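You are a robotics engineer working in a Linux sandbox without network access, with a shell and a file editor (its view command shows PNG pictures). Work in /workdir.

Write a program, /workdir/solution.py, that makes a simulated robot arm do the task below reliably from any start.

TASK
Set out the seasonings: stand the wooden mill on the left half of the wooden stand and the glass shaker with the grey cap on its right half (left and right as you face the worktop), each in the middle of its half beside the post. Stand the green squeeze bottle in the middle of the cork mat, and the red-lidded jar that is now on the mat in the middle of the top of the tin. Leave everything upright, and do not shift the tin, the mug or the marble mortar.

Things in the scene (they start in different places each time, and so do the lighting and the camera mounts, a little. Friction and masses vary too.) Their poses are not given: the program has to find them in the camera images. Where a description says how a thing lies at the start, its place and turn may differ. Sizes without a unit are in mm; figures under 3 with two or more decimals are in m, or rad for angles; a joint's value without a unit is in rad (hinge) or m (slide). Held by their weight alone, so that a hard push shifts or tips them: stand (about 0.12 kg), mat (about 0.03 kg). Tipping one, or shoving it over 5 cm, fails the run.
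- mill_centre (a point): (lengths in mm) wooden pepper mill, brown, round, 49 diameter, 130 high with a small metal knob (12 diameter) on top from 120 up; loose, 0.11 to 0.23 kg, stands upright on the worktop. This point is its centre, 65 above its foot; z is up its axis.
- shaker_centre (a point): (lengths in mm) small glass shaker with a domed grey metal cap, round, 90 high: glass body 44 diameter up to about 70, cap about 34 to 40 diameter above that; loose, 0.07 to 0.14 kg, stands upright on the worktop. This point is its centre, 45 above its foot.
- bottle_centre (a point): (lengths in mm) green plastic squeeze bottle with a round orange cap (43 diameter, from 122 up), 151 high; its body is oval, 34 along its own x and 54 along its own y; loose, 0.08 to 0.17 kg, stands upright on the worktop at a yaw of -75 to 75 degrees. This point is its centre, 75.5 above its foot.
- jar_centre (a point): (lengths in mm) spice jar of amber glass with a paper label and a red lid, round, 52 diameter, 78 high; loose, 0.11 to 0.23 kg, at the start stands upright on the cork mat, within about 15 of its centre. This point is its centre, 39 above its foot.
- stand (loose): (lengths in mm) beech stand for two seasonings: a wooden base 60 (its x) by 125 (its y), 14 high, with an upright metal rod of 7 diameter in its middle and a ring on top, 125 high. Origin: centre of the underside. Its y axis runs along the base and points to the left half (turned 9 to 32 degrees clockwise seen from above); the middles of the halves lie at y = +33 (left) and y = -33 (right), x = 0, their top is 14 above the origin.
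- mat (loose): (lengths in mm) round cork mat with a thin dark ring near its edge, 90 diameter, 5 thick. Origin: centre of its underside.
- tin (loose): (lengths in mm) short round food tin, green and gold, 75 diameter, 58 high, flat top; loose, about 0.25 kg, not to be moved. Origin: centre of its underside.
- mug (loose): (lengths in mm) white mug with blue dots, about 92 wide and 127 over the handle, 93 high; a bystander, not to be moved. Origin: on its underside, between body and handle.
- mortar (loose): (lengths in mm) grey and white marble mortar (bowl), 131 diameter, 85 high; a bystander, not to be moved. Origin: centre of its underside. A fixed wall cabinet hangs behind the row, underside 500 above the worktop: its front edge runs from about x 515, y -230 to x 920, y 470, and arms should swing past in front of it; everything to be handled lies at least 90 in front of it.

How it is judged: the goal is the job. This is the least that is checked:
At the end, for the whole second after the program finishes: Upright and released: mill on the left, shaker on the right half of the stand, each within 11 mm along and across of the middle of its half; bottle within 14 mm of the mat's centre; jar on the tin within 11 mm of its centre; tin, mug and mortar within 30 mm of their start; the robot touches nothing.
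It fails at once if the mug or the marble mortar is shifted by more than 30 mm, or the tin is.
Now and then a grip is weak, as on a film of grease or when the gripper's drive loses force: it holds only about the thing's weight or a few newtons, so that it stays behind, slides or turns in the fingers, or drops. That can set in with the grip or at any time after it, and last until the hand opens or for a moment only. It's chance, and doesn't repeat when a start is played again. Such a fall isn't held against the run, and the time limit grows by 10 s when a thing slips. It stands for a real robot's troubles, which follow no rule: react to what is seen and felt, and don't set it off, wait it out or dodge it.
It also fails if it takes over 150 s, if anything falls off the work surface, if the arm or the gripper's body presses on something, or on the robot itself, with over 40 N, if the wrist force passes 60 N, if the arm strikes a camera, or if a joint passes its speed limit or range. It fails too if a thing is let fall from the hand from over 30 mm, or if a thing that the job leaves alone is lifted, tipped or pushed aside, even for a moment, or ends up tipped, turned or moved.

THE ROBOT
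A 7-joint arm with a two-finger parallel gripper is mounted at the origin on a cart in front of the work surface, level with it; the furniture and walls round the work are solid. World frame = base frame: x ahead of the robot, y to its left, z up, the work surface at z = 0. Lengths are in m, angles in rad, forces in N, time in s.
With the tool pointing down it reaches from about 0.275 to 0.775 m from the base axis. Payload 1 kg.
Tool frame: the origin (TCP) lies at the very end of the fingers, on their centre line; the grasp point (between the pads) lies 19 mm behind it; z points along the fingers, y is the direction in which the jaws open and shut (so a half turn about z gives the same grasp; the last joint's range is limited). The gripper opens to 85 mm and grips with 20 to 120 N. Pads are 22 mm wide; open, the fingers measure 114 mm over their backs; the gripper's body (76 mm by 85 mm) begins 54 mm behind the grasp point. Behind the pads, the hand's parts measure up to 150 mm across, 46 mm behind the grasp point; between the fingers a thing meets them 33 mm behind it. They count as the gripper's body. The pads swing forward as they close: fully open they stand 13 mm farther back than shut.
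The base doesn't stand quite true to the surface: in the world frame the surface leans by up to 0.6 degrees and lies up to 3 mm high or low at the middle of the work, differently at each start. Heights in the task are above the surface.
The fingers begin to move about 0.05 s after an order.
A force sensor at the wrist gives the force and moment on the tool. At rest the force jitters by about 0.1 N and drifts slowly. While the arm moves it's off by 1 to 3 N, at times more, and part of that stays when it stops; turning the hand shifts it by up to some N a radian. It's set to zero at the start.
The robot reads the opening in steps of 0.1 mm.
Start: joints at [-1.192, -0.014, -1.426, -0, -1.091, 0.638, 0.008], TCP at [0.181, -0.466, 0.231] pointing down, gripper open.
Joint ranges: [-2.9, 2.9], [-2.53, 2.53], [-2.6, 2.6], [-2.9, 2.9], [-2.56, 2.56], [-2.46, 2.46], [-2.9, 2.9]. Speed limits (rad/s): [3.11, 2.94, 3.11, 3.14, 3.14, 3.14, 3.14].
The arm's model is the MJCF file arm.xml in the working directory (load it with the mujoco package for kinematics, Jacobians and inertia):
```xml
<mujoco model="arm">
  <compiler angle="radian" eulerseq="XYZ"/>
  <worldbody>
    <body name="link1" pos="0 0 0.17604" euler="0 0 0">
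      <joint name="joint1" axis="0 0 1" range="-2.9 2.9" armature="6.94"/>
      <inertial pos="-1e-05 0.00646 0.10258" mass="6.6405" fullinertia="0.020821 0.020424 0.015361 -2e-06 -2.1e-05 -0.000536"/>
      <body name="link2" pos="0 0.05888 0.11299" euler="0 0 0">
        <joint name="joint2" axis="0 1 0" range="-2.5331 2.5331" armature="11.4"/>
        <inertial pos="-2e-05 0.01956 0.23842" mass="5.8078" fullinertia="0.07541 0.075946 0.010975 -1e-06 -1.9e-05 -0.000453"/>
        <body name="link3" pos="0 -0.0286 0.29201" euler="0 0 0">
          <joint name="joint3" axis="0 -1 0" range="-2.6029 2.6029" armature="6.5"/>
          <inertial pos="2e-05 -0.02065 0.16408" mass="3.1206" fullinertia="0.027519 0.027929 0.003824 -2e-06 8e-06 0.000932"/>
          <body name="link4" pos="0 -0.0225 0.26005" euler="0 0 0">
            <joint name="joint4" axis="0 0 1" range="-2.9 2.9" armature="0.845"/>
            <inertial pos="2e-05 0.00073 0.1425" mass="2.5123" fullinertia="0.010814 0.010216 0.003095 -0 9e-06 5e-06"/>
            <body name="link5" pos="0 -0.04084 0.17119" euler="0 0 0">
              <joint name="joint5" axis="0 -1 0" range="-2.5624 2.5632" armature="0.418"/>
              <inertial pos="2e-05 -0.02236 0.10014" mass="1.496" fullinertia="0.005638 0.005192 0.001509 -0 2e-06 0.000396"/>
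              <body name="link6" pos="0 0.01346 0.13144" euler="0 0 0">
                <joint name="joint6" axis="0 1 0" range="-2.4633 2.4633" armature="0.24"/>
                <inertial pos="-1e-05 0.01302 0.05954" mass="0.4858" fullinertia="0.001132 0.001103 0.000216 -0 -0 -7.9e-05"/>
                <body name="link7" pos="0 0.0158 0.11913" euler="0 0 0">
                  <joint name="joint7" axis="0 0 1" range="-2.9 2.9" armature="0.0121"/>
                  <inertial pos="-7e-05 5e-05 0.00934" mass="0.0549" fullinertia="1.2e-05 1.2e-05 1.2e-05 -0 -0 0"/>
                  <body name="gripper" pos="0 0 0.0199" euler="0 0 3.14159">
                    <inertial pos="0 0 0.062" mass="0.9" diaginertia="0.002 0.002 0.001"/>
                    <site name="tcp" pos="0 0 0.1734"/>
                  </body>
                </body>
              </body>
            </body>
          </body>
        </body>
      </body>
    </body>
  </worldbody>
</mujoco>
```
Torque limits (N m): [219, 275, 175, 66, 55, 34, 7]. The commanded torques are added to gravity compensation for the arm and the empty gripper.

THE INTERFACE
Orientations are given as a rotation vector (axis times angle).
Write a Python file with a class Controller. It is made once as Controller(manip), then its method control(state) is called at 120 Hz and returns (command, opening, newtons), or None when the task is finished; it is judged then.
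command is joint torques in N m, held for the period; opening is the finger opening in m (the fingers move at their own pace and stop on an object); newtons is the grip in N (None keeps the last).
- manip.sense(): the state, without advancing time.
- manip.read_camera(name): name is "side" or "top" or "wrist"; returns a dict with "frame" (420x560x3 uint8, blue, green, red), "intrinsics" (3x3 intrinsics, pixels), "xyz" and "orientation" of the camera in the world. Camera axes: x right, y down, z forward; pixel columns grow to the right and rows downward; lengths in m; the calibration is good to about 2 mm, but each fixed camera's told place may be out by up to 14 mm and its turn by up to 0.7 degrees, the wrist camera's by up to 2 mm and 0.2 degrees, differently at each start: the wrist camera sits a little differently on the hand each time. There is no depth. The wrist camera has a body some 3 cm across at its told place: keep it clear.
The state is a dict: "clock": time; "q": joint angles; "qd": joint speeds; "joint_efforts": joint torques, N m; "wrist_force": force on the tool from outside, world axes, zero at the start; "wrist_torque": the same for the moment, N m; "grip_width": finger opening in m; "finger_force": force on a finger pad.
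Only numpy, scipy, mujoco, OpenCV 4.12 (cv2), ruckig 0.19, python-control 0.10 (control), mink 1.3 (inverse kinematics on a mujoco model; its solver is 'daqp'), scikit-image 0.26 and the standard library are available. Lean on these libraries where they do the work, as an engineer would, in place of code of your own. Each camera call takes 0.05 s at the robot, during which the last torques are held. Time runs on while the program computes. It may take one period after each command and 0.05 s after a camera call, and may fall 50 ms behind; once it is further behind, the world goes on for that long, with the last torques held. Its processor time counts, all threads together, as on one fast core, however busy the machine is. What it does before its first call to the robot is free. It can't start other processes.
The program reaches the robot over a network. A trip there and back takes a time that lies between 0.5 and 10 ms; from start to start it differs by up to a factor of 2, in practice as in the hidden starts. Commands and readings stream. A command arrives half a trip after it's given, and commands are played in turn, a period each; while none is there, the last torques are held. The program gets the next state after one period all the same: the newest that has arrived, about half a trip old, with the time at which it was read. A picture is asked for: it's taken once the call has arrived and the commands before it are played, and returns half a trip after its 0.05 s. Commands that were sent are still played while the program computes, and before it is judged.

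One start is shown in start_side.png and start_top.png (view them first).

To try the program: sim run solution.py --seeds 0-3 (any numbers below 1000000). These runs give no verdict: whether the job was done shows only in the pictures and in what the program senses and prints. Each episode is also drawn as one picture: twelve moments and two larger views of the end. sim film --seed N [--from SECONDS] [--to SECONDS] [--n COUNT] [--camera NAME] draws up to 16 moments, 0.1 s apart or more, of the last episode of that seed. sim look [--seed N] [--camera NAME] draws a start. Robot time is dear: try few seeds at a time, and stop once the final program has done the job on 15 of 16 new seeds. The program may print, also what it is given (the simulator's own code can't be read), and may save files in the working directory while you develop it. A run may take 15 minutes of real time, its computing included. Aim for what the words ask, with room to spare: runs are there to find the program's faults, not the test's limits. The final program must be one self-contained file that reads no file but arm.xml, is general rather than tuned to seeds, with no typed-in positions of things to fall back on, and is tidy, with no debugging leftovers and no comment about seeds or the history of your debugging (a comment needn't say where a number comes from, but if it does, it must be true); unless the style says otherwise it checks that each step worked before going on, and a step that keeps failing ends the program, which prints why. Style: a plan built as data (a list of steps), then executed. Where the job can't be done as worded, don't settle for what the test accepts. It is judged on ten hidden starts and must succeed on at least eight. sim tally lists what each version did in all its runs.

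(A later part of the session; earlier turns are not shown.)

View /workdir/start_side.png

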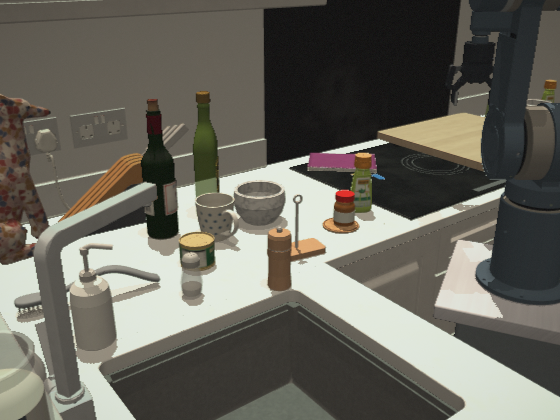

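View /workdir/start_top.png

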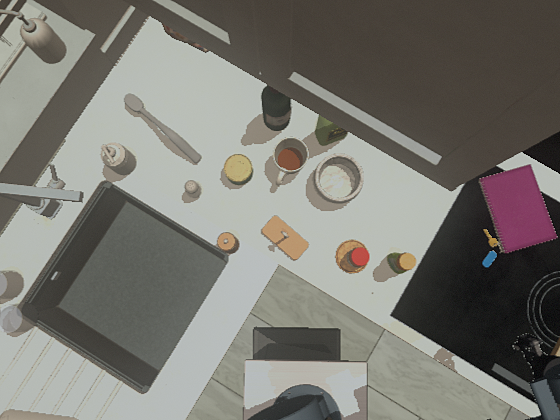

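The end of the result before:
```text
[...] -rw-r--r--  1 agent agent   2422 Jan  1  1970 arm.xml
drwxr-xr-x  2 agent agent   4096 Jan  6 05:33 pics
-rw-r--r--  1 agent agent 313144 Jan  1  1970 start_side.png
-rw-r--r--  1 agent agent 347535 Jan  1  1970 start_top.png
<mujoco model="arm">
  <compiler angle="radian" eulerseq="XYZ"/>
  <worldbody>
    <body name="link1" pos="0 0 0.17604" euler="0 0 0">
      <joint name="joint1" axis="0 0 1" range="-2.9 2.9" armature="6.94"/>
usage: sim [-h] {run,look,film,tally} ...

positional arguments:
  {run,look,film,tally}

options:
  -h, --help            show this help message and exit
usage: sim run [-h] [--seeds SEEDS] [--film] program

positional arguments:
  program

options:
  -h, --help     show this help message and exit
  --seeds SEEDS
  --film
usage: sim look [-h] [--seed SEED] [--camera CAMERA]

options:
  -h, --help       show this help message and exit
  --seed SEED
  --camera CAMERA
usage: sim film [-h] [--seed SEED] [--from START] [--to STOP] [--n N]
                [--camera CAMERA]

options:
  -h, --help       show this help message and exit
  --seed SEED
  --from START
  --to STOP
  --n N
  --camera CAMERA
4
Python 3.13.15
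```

```bash
cd /workdir; for s in 1 2 3 4 5 6; do sim look --seed $s; done; sim look --seed 1 --camera wrist; ls pics; sim tally
```

```text
picture: /workdir/pics/look_1.png
picture: /workdir/pics/look_2.png
picture: /workdir/pics/look_3.png
picture: /workdir/pics/look_4.png
picture: /workdir/pics/look_5.png
picture: /workdir/pics/look_6.png
picture: /workdir/pics/look_7.png
look_1.png
look_2.png
look_3.png
look_4.png
look_5.png
look_6.png
look_7.png
no runs yet
```

```bash
cd /workdir; python -c "
import cv2,numpy as np
I=[cv2.imread(f'pics/look_{i}.png') for i in range(1,8)]
print([i.shape for i in I])
cv2.imwrite('m.png',np.vstack(I[:3]));cv2.imwrite('m2.png',np.vstack(I[3:6]))"
```

View /workdir/m.png

View /workdir/m2.png

View /workdir/pics/look_7.png

```text
[(420, 560, 3), (420, 560, 3), (420, 560, 3), (420, 560, 3), (420, 560, 3), (420, 560, 3), (420, 560, 3)]
```

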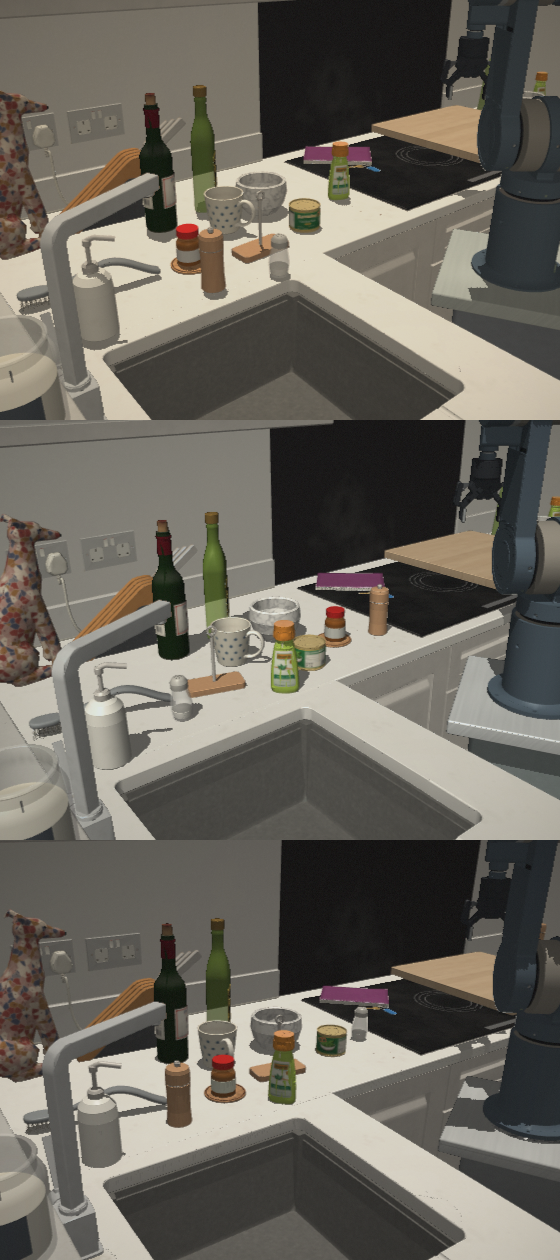

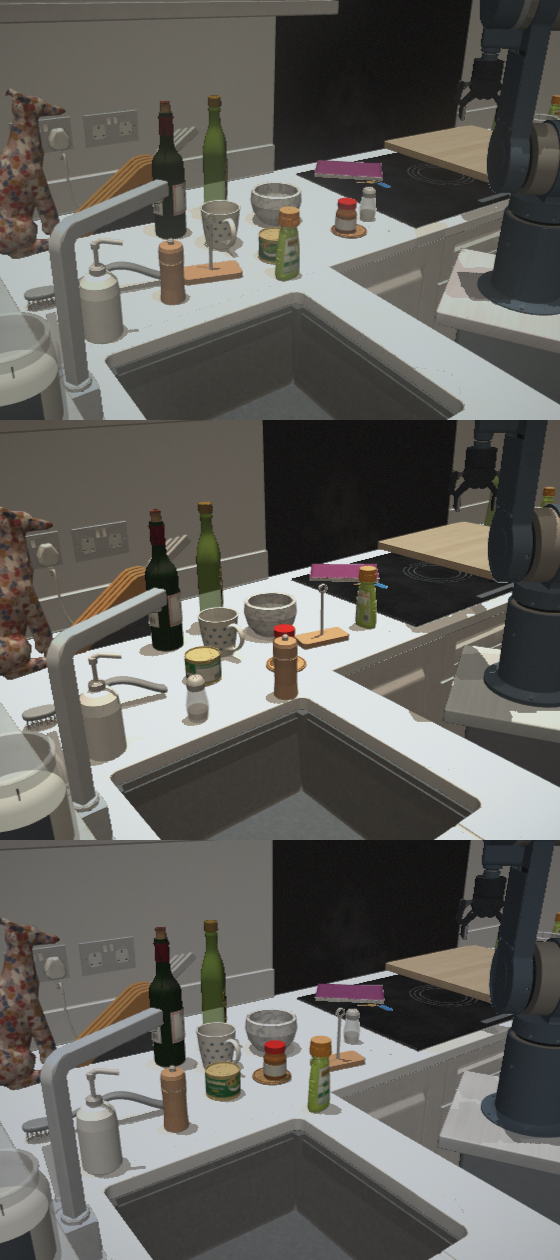

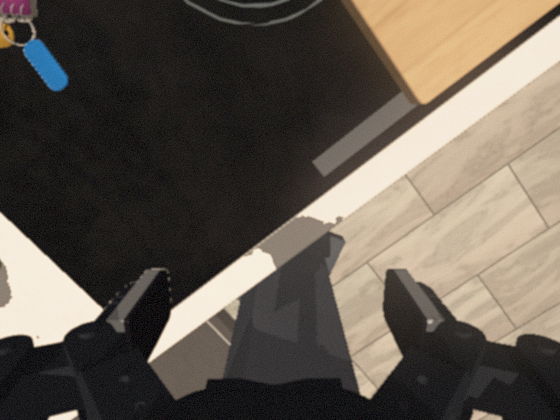

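```bash
cd /workdir; for s in 1 2 3 4 5 6 7 8 9 10 11 12; do sim look --seed $s --camera top; done >/dev/null; python -c "
import cv2,numpy as np
I=[cv2.resize(cv2.imread(f'pics/look_{i}.png')[90:330,130:470],None,fx=1.5,fy=1.5,interpolation=cv2.INTER_CUBIC) for i in range(8,20)]
cv2.imwrite('m.png',np.vstack([np.hstack(I[i:i+3]) for i in range(0,12,3)]))"
```

View /workdir/m.png

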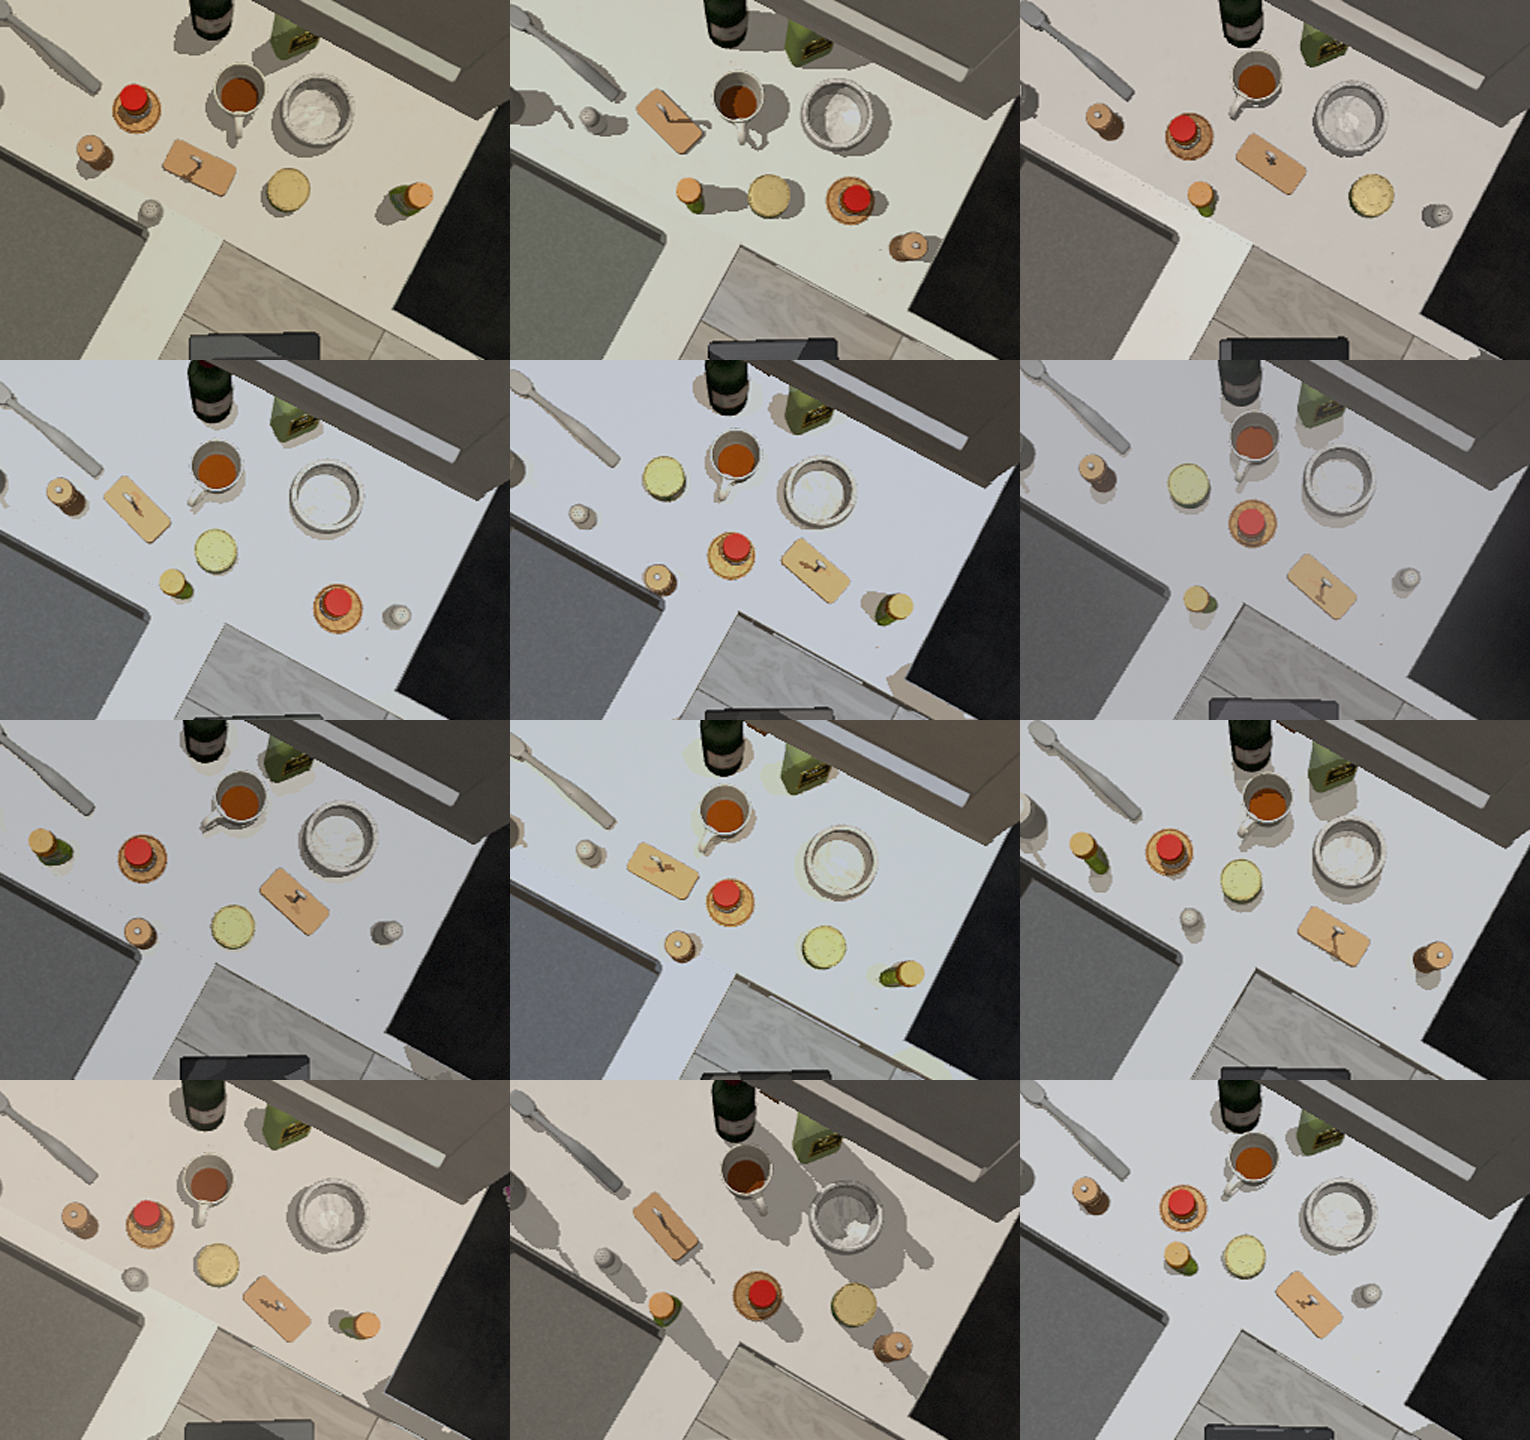

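```bash
cd /workdir; mkdir -p dev data; cat > dev/probe0.py <<'E'
import numpy as np, mujoco, pickle, time, os
from scipy.spatial.transform import Rotation as R
class Controller:
    def __init__(s,m):
        s.m=m; s.n=0
    def control(s,st):
        s.n+=1
        if s.n==3:
            print(st)
            M=mujoco.MjModel.from_xml_path('arm.xml');d=mujoco.MjData(M);d.qpos[:]=st['q'];mujoco.mj_kinematics(M,d)
            p=d.site_xpos[0];Rt=d.site_xmat[0].reshape(3,3);print(p,Rt)
            o={}
            for c in('side','top','wrist'):
                r=s.m.read_camera(c);o[c]=r;print(c,r['intrinsics'],r['xyz'],R.from_rotvec(r['orientation']).as_matrix())
            print(Rt.T@(r['xyz']-p),Rt.T@R.from_rotvec(r['orientation']).as_matrix())
            pickle.dump(o,open('data/probe0.pkl','wb'));print(os.getcwd())
        if s.n>5:return None
        return np.zeros(7),0.085,40
E
sim run dev/probe0.py --seeds 1; ls data
```

```text
seed 1: ran (1.53 s)
  peaks (forces smoothed over 0.04 s; joint_speed as a share of its limit): {'wrist_N': 0.02, 'joint_speed': 0.0}
  printed:
    {'clock': 0.0167, 'q': array([-1.19239649e+00, -1.37502186e-02, -1.42677742e+00,  6.86600320e-05,
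           -1.09148583e+00,  6.38400133e-01,  7.60608326e-03]), 'qd': array([ 0.00092839, -0.00043681, -0.00014007, -0.00103103, -0.00103394,
           -0.00036464, -0.0010217 ]), 'joint_efforts': array([ 2.22985651e-01, -2.83795743e+01,  2.90127622e+01, -1.02244104e+00,
            1.98509438e+00, -3.60989636e-03,  5.72885542e-03]), 'wrist_force': array([ 0.03203415, -0.20742979, -0.06741961]), 'wrist_torque': array([ 0.00431112, -0.00260238, -0.0005172 ]), 'finger_force': 0.0, 'grip_width': 0.085428}
    [ 0.18108132 -0.46569049  0.23068009] [[ 3.62367641e-01 -9.32035145e-01 -4.24844484e-04]
     [-9.32034306e-01 -3.62367886e-01  1.25213900e-03]
     [-1.32098755e-03 -5.77650218e-05 -9.99999126e-01]]
    side [[596.62487661   0.         275.22265929]
     [  0.         596.62487661 212.4048975 ]
     [  0.           0.           1.        ]] [0.05132225 1.18878137 0.59717456] [[-0.92557403 -0.15395525  0.34584749]
     [-0.37854642  0.36694822 -0.8497362 ]
     [ 0.00391323 -0.9174131  -0.39791695]]
    top [[548.2242531    0.         285.16785057]
     [  0.         548.2242531  203.66366628]
     [  0.           0.           1.        ]] [0.35044778 0.07647111 1.47109851] [[-1.89128303e-02 -9.93875944e-01  1.08871083e-01]
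     [-9.99820736e-01  1.88978114e-02 -1.16982263e-03]
     [-8.94766629e-04 -1.08873691e-01 -9.94055189e-01]]
    wrist [[360.42562703   0.         280.9412119 ]
     [  0.         360.42562703 207.14564654]
     [  0.           0.           1.        ]] [ 0.20688617 -0.53175921  0.37389502] [[-9.31688370e-01 -3.48609818e-01 -1.02117460e-01]
     [-3.63258559e-01  8.94114928e-01  2.61919289e-01]
     [-2.88998656e-06  2.81122197e-01 -9.59671981e-01]]
    [ 7.07399693e-02 -1.18116267e-04 -1.43308494e-01] [[ 9.55725670e-04 -9.60042063e-01 -2.79854111e-01]
     [ 9.99999542e-01  9.01826921e-04  3.21358347e-04]
     [-5.61375595e-05 -2.79854290e-01  9.60042485e-01]]
    /workdir
seed 1 drawn, picture: /workdir/pics/film_1_1.png
1 run
probe0.pkl
```

```bash
cd /workdir; cat > dev/rect.py <<'E'
import pickle,cv2,numpy as np
from scipy.spatial.transform import Rotation as R
o=pickle.load(open('data/probe0.pkl','rb'))
out=[]
for c in ('top','side'):
    r=o[c];X,Y=np.meshgrid(np.arange(.9,.1,-.001),np.arange(.6,-.5,-.001),indexing='ij')
    P=(np.stack([X,Y,0*X],-1)-r['xyz'])@R.from_rotvec(r['orientation']).as_matrix()@r['intrinsics'].T
    im=cv2.remap(r['frame'],(P[...,0]/P[...,2]).astype('f'),(P[...,1]/P[...,2]).astype('f'),cv2.INTER_CUBIC)
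    for i in range(0,800,100): cv2.line(im,(0,i),(1100,i),(255,0,0));cv2.putText(im,'%.1f'%(.9-i/1e3),(0,i),0,.5,(0,0,255))
    for i in range(0,1100,100): cv2.line(im,(i,0),(i,800),(255,0,0));cv2.putText(im,'%.1f'%(.6-i/1e3),(i,790),0,.5,(0,0,255))
    out.append(im)
cv2.imwrite('m.png',np.vstack(out))
E
python dev/rect.py; python -c "
import mink,inspect;print(inspect.signature(mink.solve_ik));print(inspect.signature(mink.FrameTask));print(inspect.signature(mink.PostureTask));import mujoco;print(mujoco.__version__)"
```

View /workdir/m.png

```text
(configuration: mink.configuration.Configuration, tasks: Sequence[mink.tasks.task.BaseTask], dt: float, solver: str, damping: float = 1e-12, safety_break: bool = False, limits: Optional[Sequence[mink.limits.limit.Limit]] = None, constraints: Optional[Sequence[mink.tasks.task.Task]] = None, **kwargs) -> numpy.ndarray
(frame_name: 'str | int', frame_type: 'str', position_cost: 'npt.ArrayLike', orientation_cost: 'npt.ArrayLike', gain: 'float' = 1.0, lm_damping: 'float' = 0.0)
(model: 'mujoco.MjModel', cost: 'npt.ArrayLike', gain: 'float' = 1.0, lm_damping: 'float' = 0.0)
3.10.0
```

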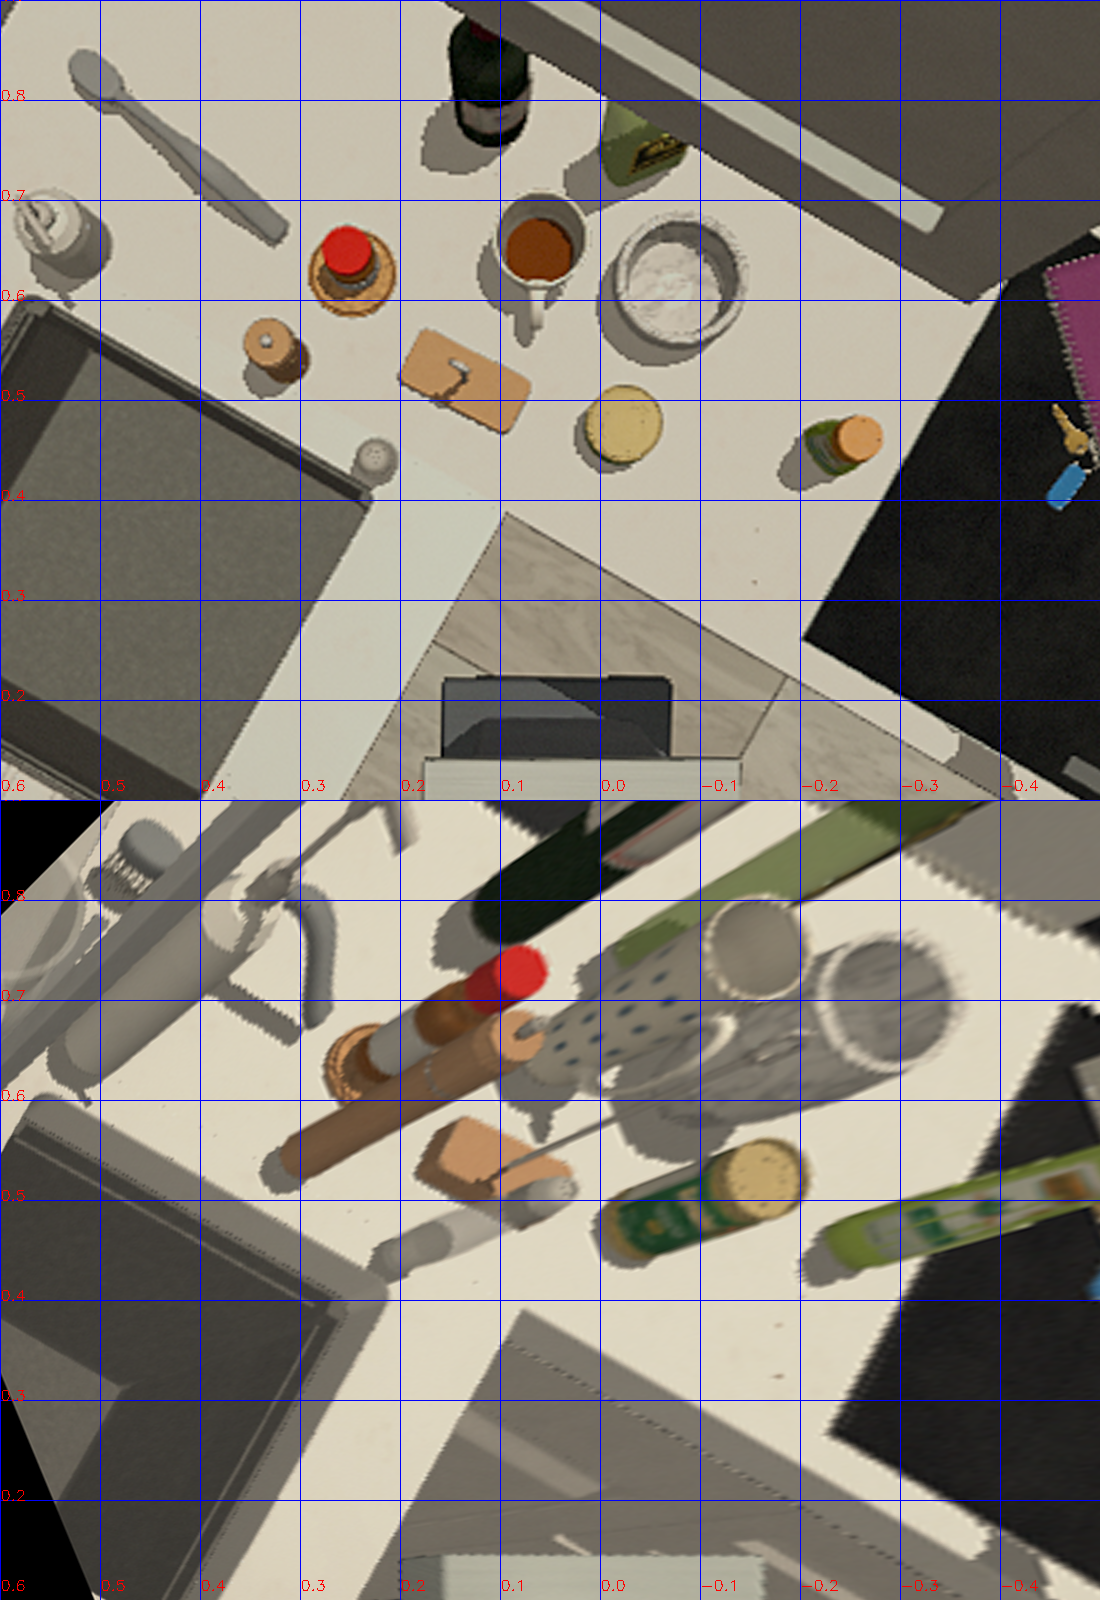

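```bash
cd /workdir; cat > dev/probe1.py <<'E'
import numpy as np, mujoco, pickle, time, mink, ruckig
from scipy.spatial.transform import Rotation
from scipy.interpolate import CubicSpline
DT=1/120
def down(yaw):
    c,s=np.cos(yaw),np.sin(yaw)
    return np.array([[c,s,0],[s,-c,0],[0,0,-1.]])
A=np.array([.515,-.23]);U=np.array([.405,.7]);U/=np.linalg.norm(U);W=np.array([-U[1],U[0]])
class Controller:
    def __init__(s,m):
        s.m=m;s.M=mujoco.MjModel.from_xml_path('arm.xml');s.d=mujoco.MjData(s.M)
        s.M.opt.gravity[:]=0
        s.cfg=mink.Configuration(s.M)
        s.ft=mink.FrameTask('tcp','site',1.,.5);s.pt=mink.PostureTask(s.M,np.array([0,1,1,3,1,3,0])*1e-3,gain=.3)
        s.pt.set_target(np.array([0,0,-1.43,0,-1.09,.64,0]))
        s.gen=s.run();s.ref=None;s.I=np.zeros(7);s.log=[];s.pics=[];s.open=.085
    def ik(s,p,R,q,n=3):
        s.cfg.update(q);s.ft.set_target(mink.SE3.from_rotation_and_translation(mink.SO3.from_matrix(R),p))
        for i in range(n):
            s.cfg.integrate_inplace(mink.solve_ik(s.cfg,[s.ft,s.pt],1.,'daqp',damping=1e-9),1.)
        return s.cfg.q.copy()
    def fk(s,q):
        s.d.qpos[:]=q;mujoco.mj_kinematics(s.M,s.d);R=s.d.site_xmat[0].reshape(3,3)
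        return np.r_[s.d.site_xpos[0],np.arctan2(R[1,0],R[0,0])]
    def move(s,goal,v=.4,a=.9):
        q=s.ref[0];p=s.fk(q);goal=np.array(goal);L=np.linalg.norm((goal-p)*[1,1,1,.2])
        ss=np.linspace(0,1,max(4,int(L/.03)+2));Q=[q]
        t=time.process_time()
        for k in ss[1:]:
            x=p+k*(goal-p);Q.append(s.ik(x[:3],down(x[3]),Q[-1]));yield
        sp=CubicSpline(ss*L,Q)
        i=ruckig.InputParameter(1);i.current_position=[0];i.target_position=[L];i.max_velocity=[v];i.max_acceleration=[a];i.max_jerk=[5.]
        tr=ruckig.Trajectory(1);ruckig.Ruckig(1).calculate(i,tr);t0=s.st['clock']
        while True:
            t=s.st['clock']-t0;x,xd,xdd=[z[0] for z in tr.at_time(min(t,tr.duration))]
            s.ref=(sp(x),sp(x,1)*xd,sp(x,2)*xd*xd+sp(x,1)*xdd)
            yield
            if t>tr.duration:break
    def wait(s,T):
        t=s.st['clock']
        while s.st['clock']<t+T:yield
    def snap(s,c):
        r=s.m.read_camera(c);r['q']=s.st['q'];r['name']=c;s.pics.append(r);yield
    def run(s):
        for c in('top','side'):yield from s.snap(c)
        for u,w,z,yaw in[(0,.2,.26,-.52),(.17,.2,.26,-.52),(.34,.2,.26,-.52),(.5,.2,.26,-.52),(.42,.22,.19,.6),(.25,.22,.19,1.),(.1,.2,.19,-1.5)]:
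            yield from s.move([*(A+U*u+W*w),z,yaw]);yield from s.wait(.3);yield from s.snap('wrist')
        s.open=0.;yield from s.wait(.8);yield from s.snap('wrist')
        pickle.dump((s.pics,s.log),open('data/s_%d.pkl'%(s.pics[0]['xyz'][0]*1e6),'wb'))
    def control(s,st):
        s.st=st
        if s.ref is None:s.ref=(st['q'].copy(),np.zeros(7),np.zeros(7))
        try:next(s.gen)
        except StopIteration:return None
        q,qd,qdd=s.ref;e=q-st['q'];w=np.array([20,20,20,22,22,24,30.])
        s.I+=e*DT
        s.d.qpos[:]=st['q'];s.d.qvel[:]=qd;mujoco.mj_forward(s.M,s.d)
        tau=np.zeros(7);mujoco.mj_mulM(s.M,s.d,tau,qdd+w*w*(e+4*s.I)+1.6*w*(qd-st['qd']));tau+=s.d.qfrc_bias
        ff=np.zeros(7);mujoco.mj_mulM(s.M,s.d,ff,qdd)
        s.log.append(np.r_[st['clock'],q,qd,st['q'],st['qd'],tau-ff-s.d.qfrc_bias,st['wrist_force'],s.fk(st['q'])-s.fk(q),st['grip_width'],st['finger_force'],st['wrist_torque']])
        return tau,s.open,40
E
sim run dev/probe1.py --seeds 1; ls data; python -c "import matplotlib"
```

```text
seed 1: ran (14.67 s)
  peaks (forces smoothed over 0.04 s; joint_speed as a share of its limit): {'wrist_N': 0.93, 'joint_speed': 0.59}
seed 1 drawn, picture: /workdir/pics/film_2_1.png
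1 run
probe0.pkl
s_350447.pkl
```

```bash
cd /workdir; cat > dev/plot1.py <<'E'
import pickle,sys,numpy as np,cv2,matplotlib.pyplot as P
pics,log=pickle.load(open(sys.argv[1],'rb'));L=np.array(log);t=L[:,0]
f,a=P.subplots(6,2,figsize=(16,14));a=a.ravel()
for j in range(7):a[j].plot(L[:,8+j],L[:,29+j],'.',ms=2)
a[7].plot(t,L[:,1:8]-L[:,15:22]);a[8].plot(t,L[:,36:39]);a[9].plot(t,L[:,39:42]*1e3);a[10].plot(t[1:],np.diff(t),'.');a[11].plot(t,L[:,43])
P.tight_layout();P.savefig('m.png')
I=[p['frame'] for p in pics]
cv2.imwrite('m2.png',np.vstack([np.hstack(I[i:i+3]) for i in(1,4,7)]))
E
python dev/plot1.py data/s_350447.pkl
```

View /workdir/m.png

View /workdir/m2.png

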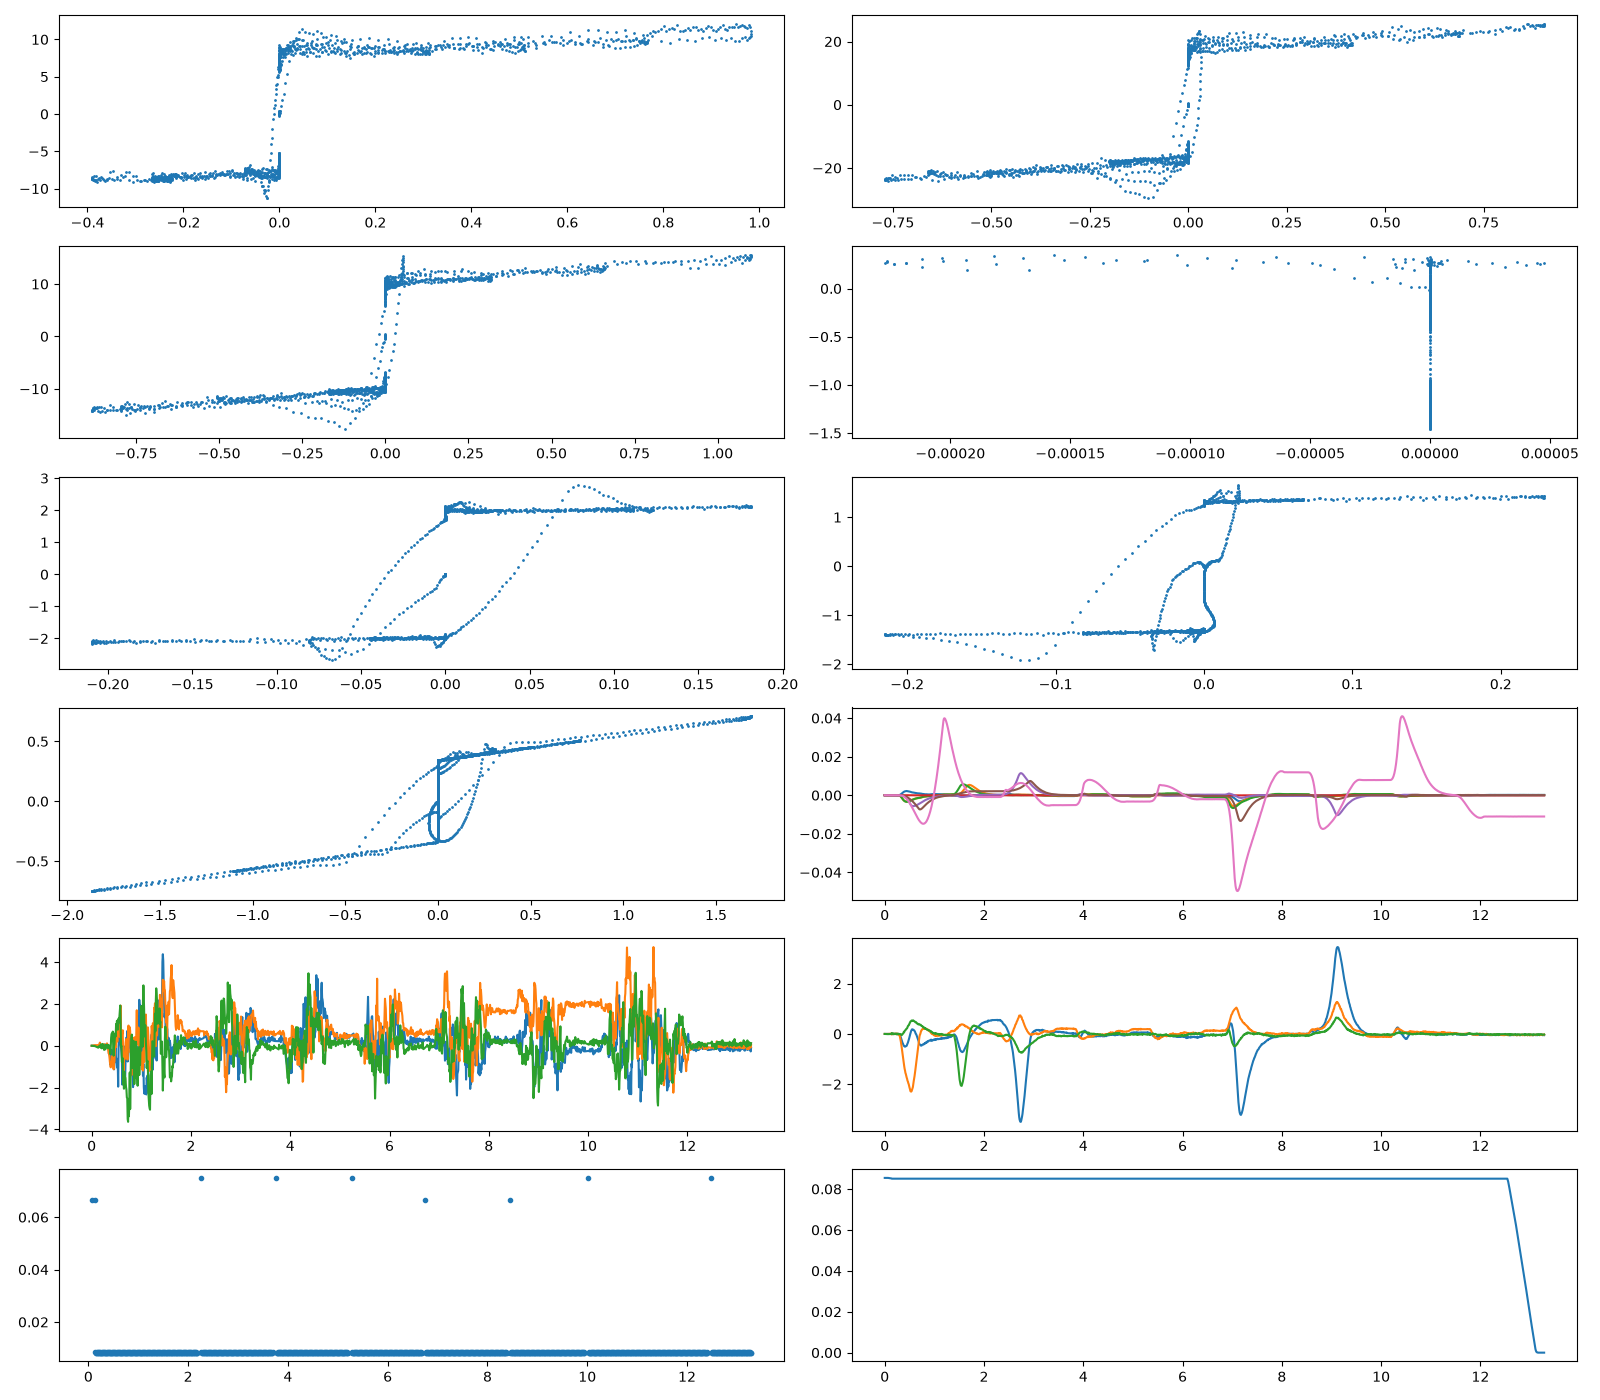

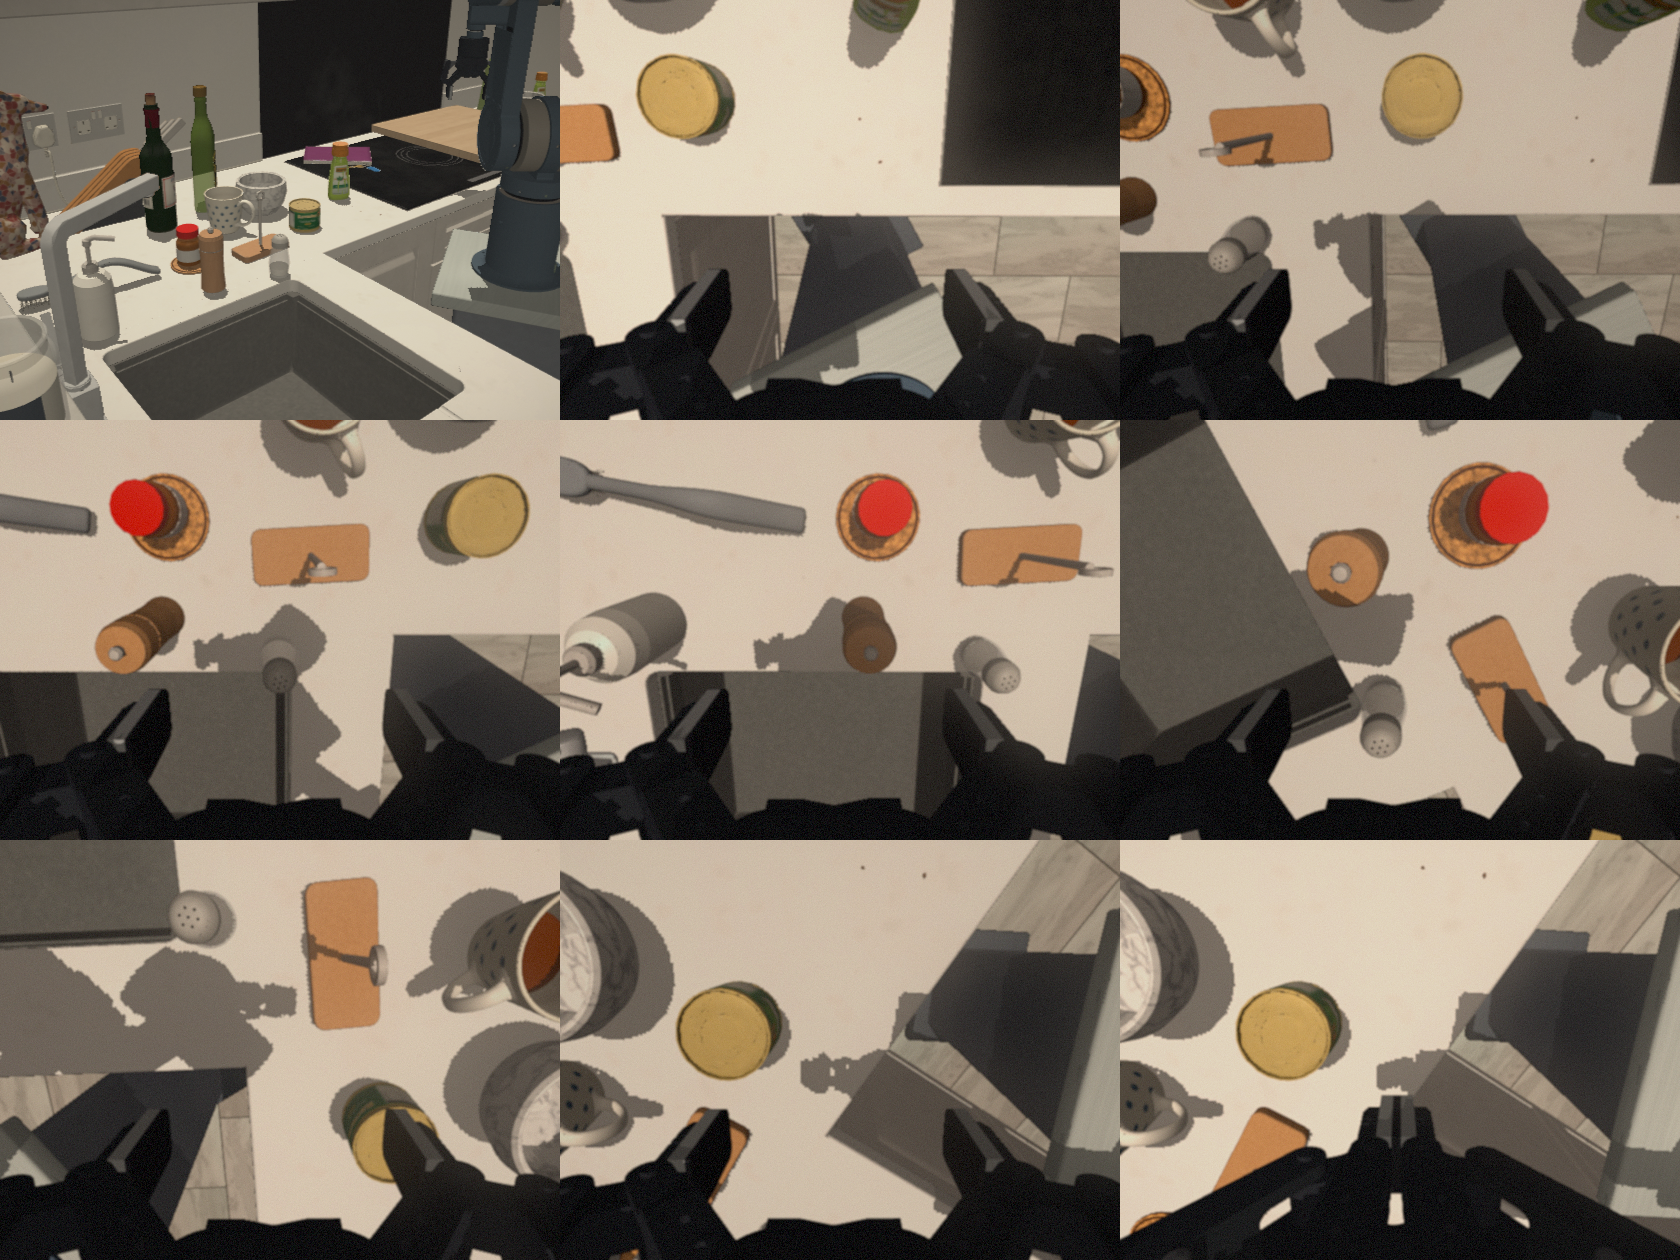

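```bash
cd /workdir; cat > dev/zoom.py <<'E'
import pickle,cv2,numpy as np
pics,log=pickle.load(open('data/s_350447.pkl','rb'))
def z(i,x,y,w=130):return cv2.resize(pics[i]['frame'][max(0,y-w//2):max(0,y-w//2)+w,max(0,x-w//2):max(0,x-w//2)+w],(520,520),interpolation=cv2.INTER_CUBIC)
I=[z(1,240,245),z(4,140,210),z(6,228,148),z(7,350,115,170),z(7,195,78),z(3,120,200),z(4,170,100),z(1,330,190),z(5,490,135)]
cv2.imwrite('m.png',np.vstack([np.hstack(I[i:i+3]) for i in(0,3,6)]))
I=[cv2.resize(cv2.imread(f)[150:310,150:400],None,fx=3,fy=3,interpolation=cv2.INTER_CUBIC) for f in['start_side.png']+['pics/look_%d.png'%i for i in (2,3,4,5,6)]]
cv2.imwrite('m2.png',np.vstack([np.hstack(I[i:i+2]) for i in(0,2,4)]))
E
python dev/zoom.py
```

View /workdir/m.png

View /workdir/m2.png

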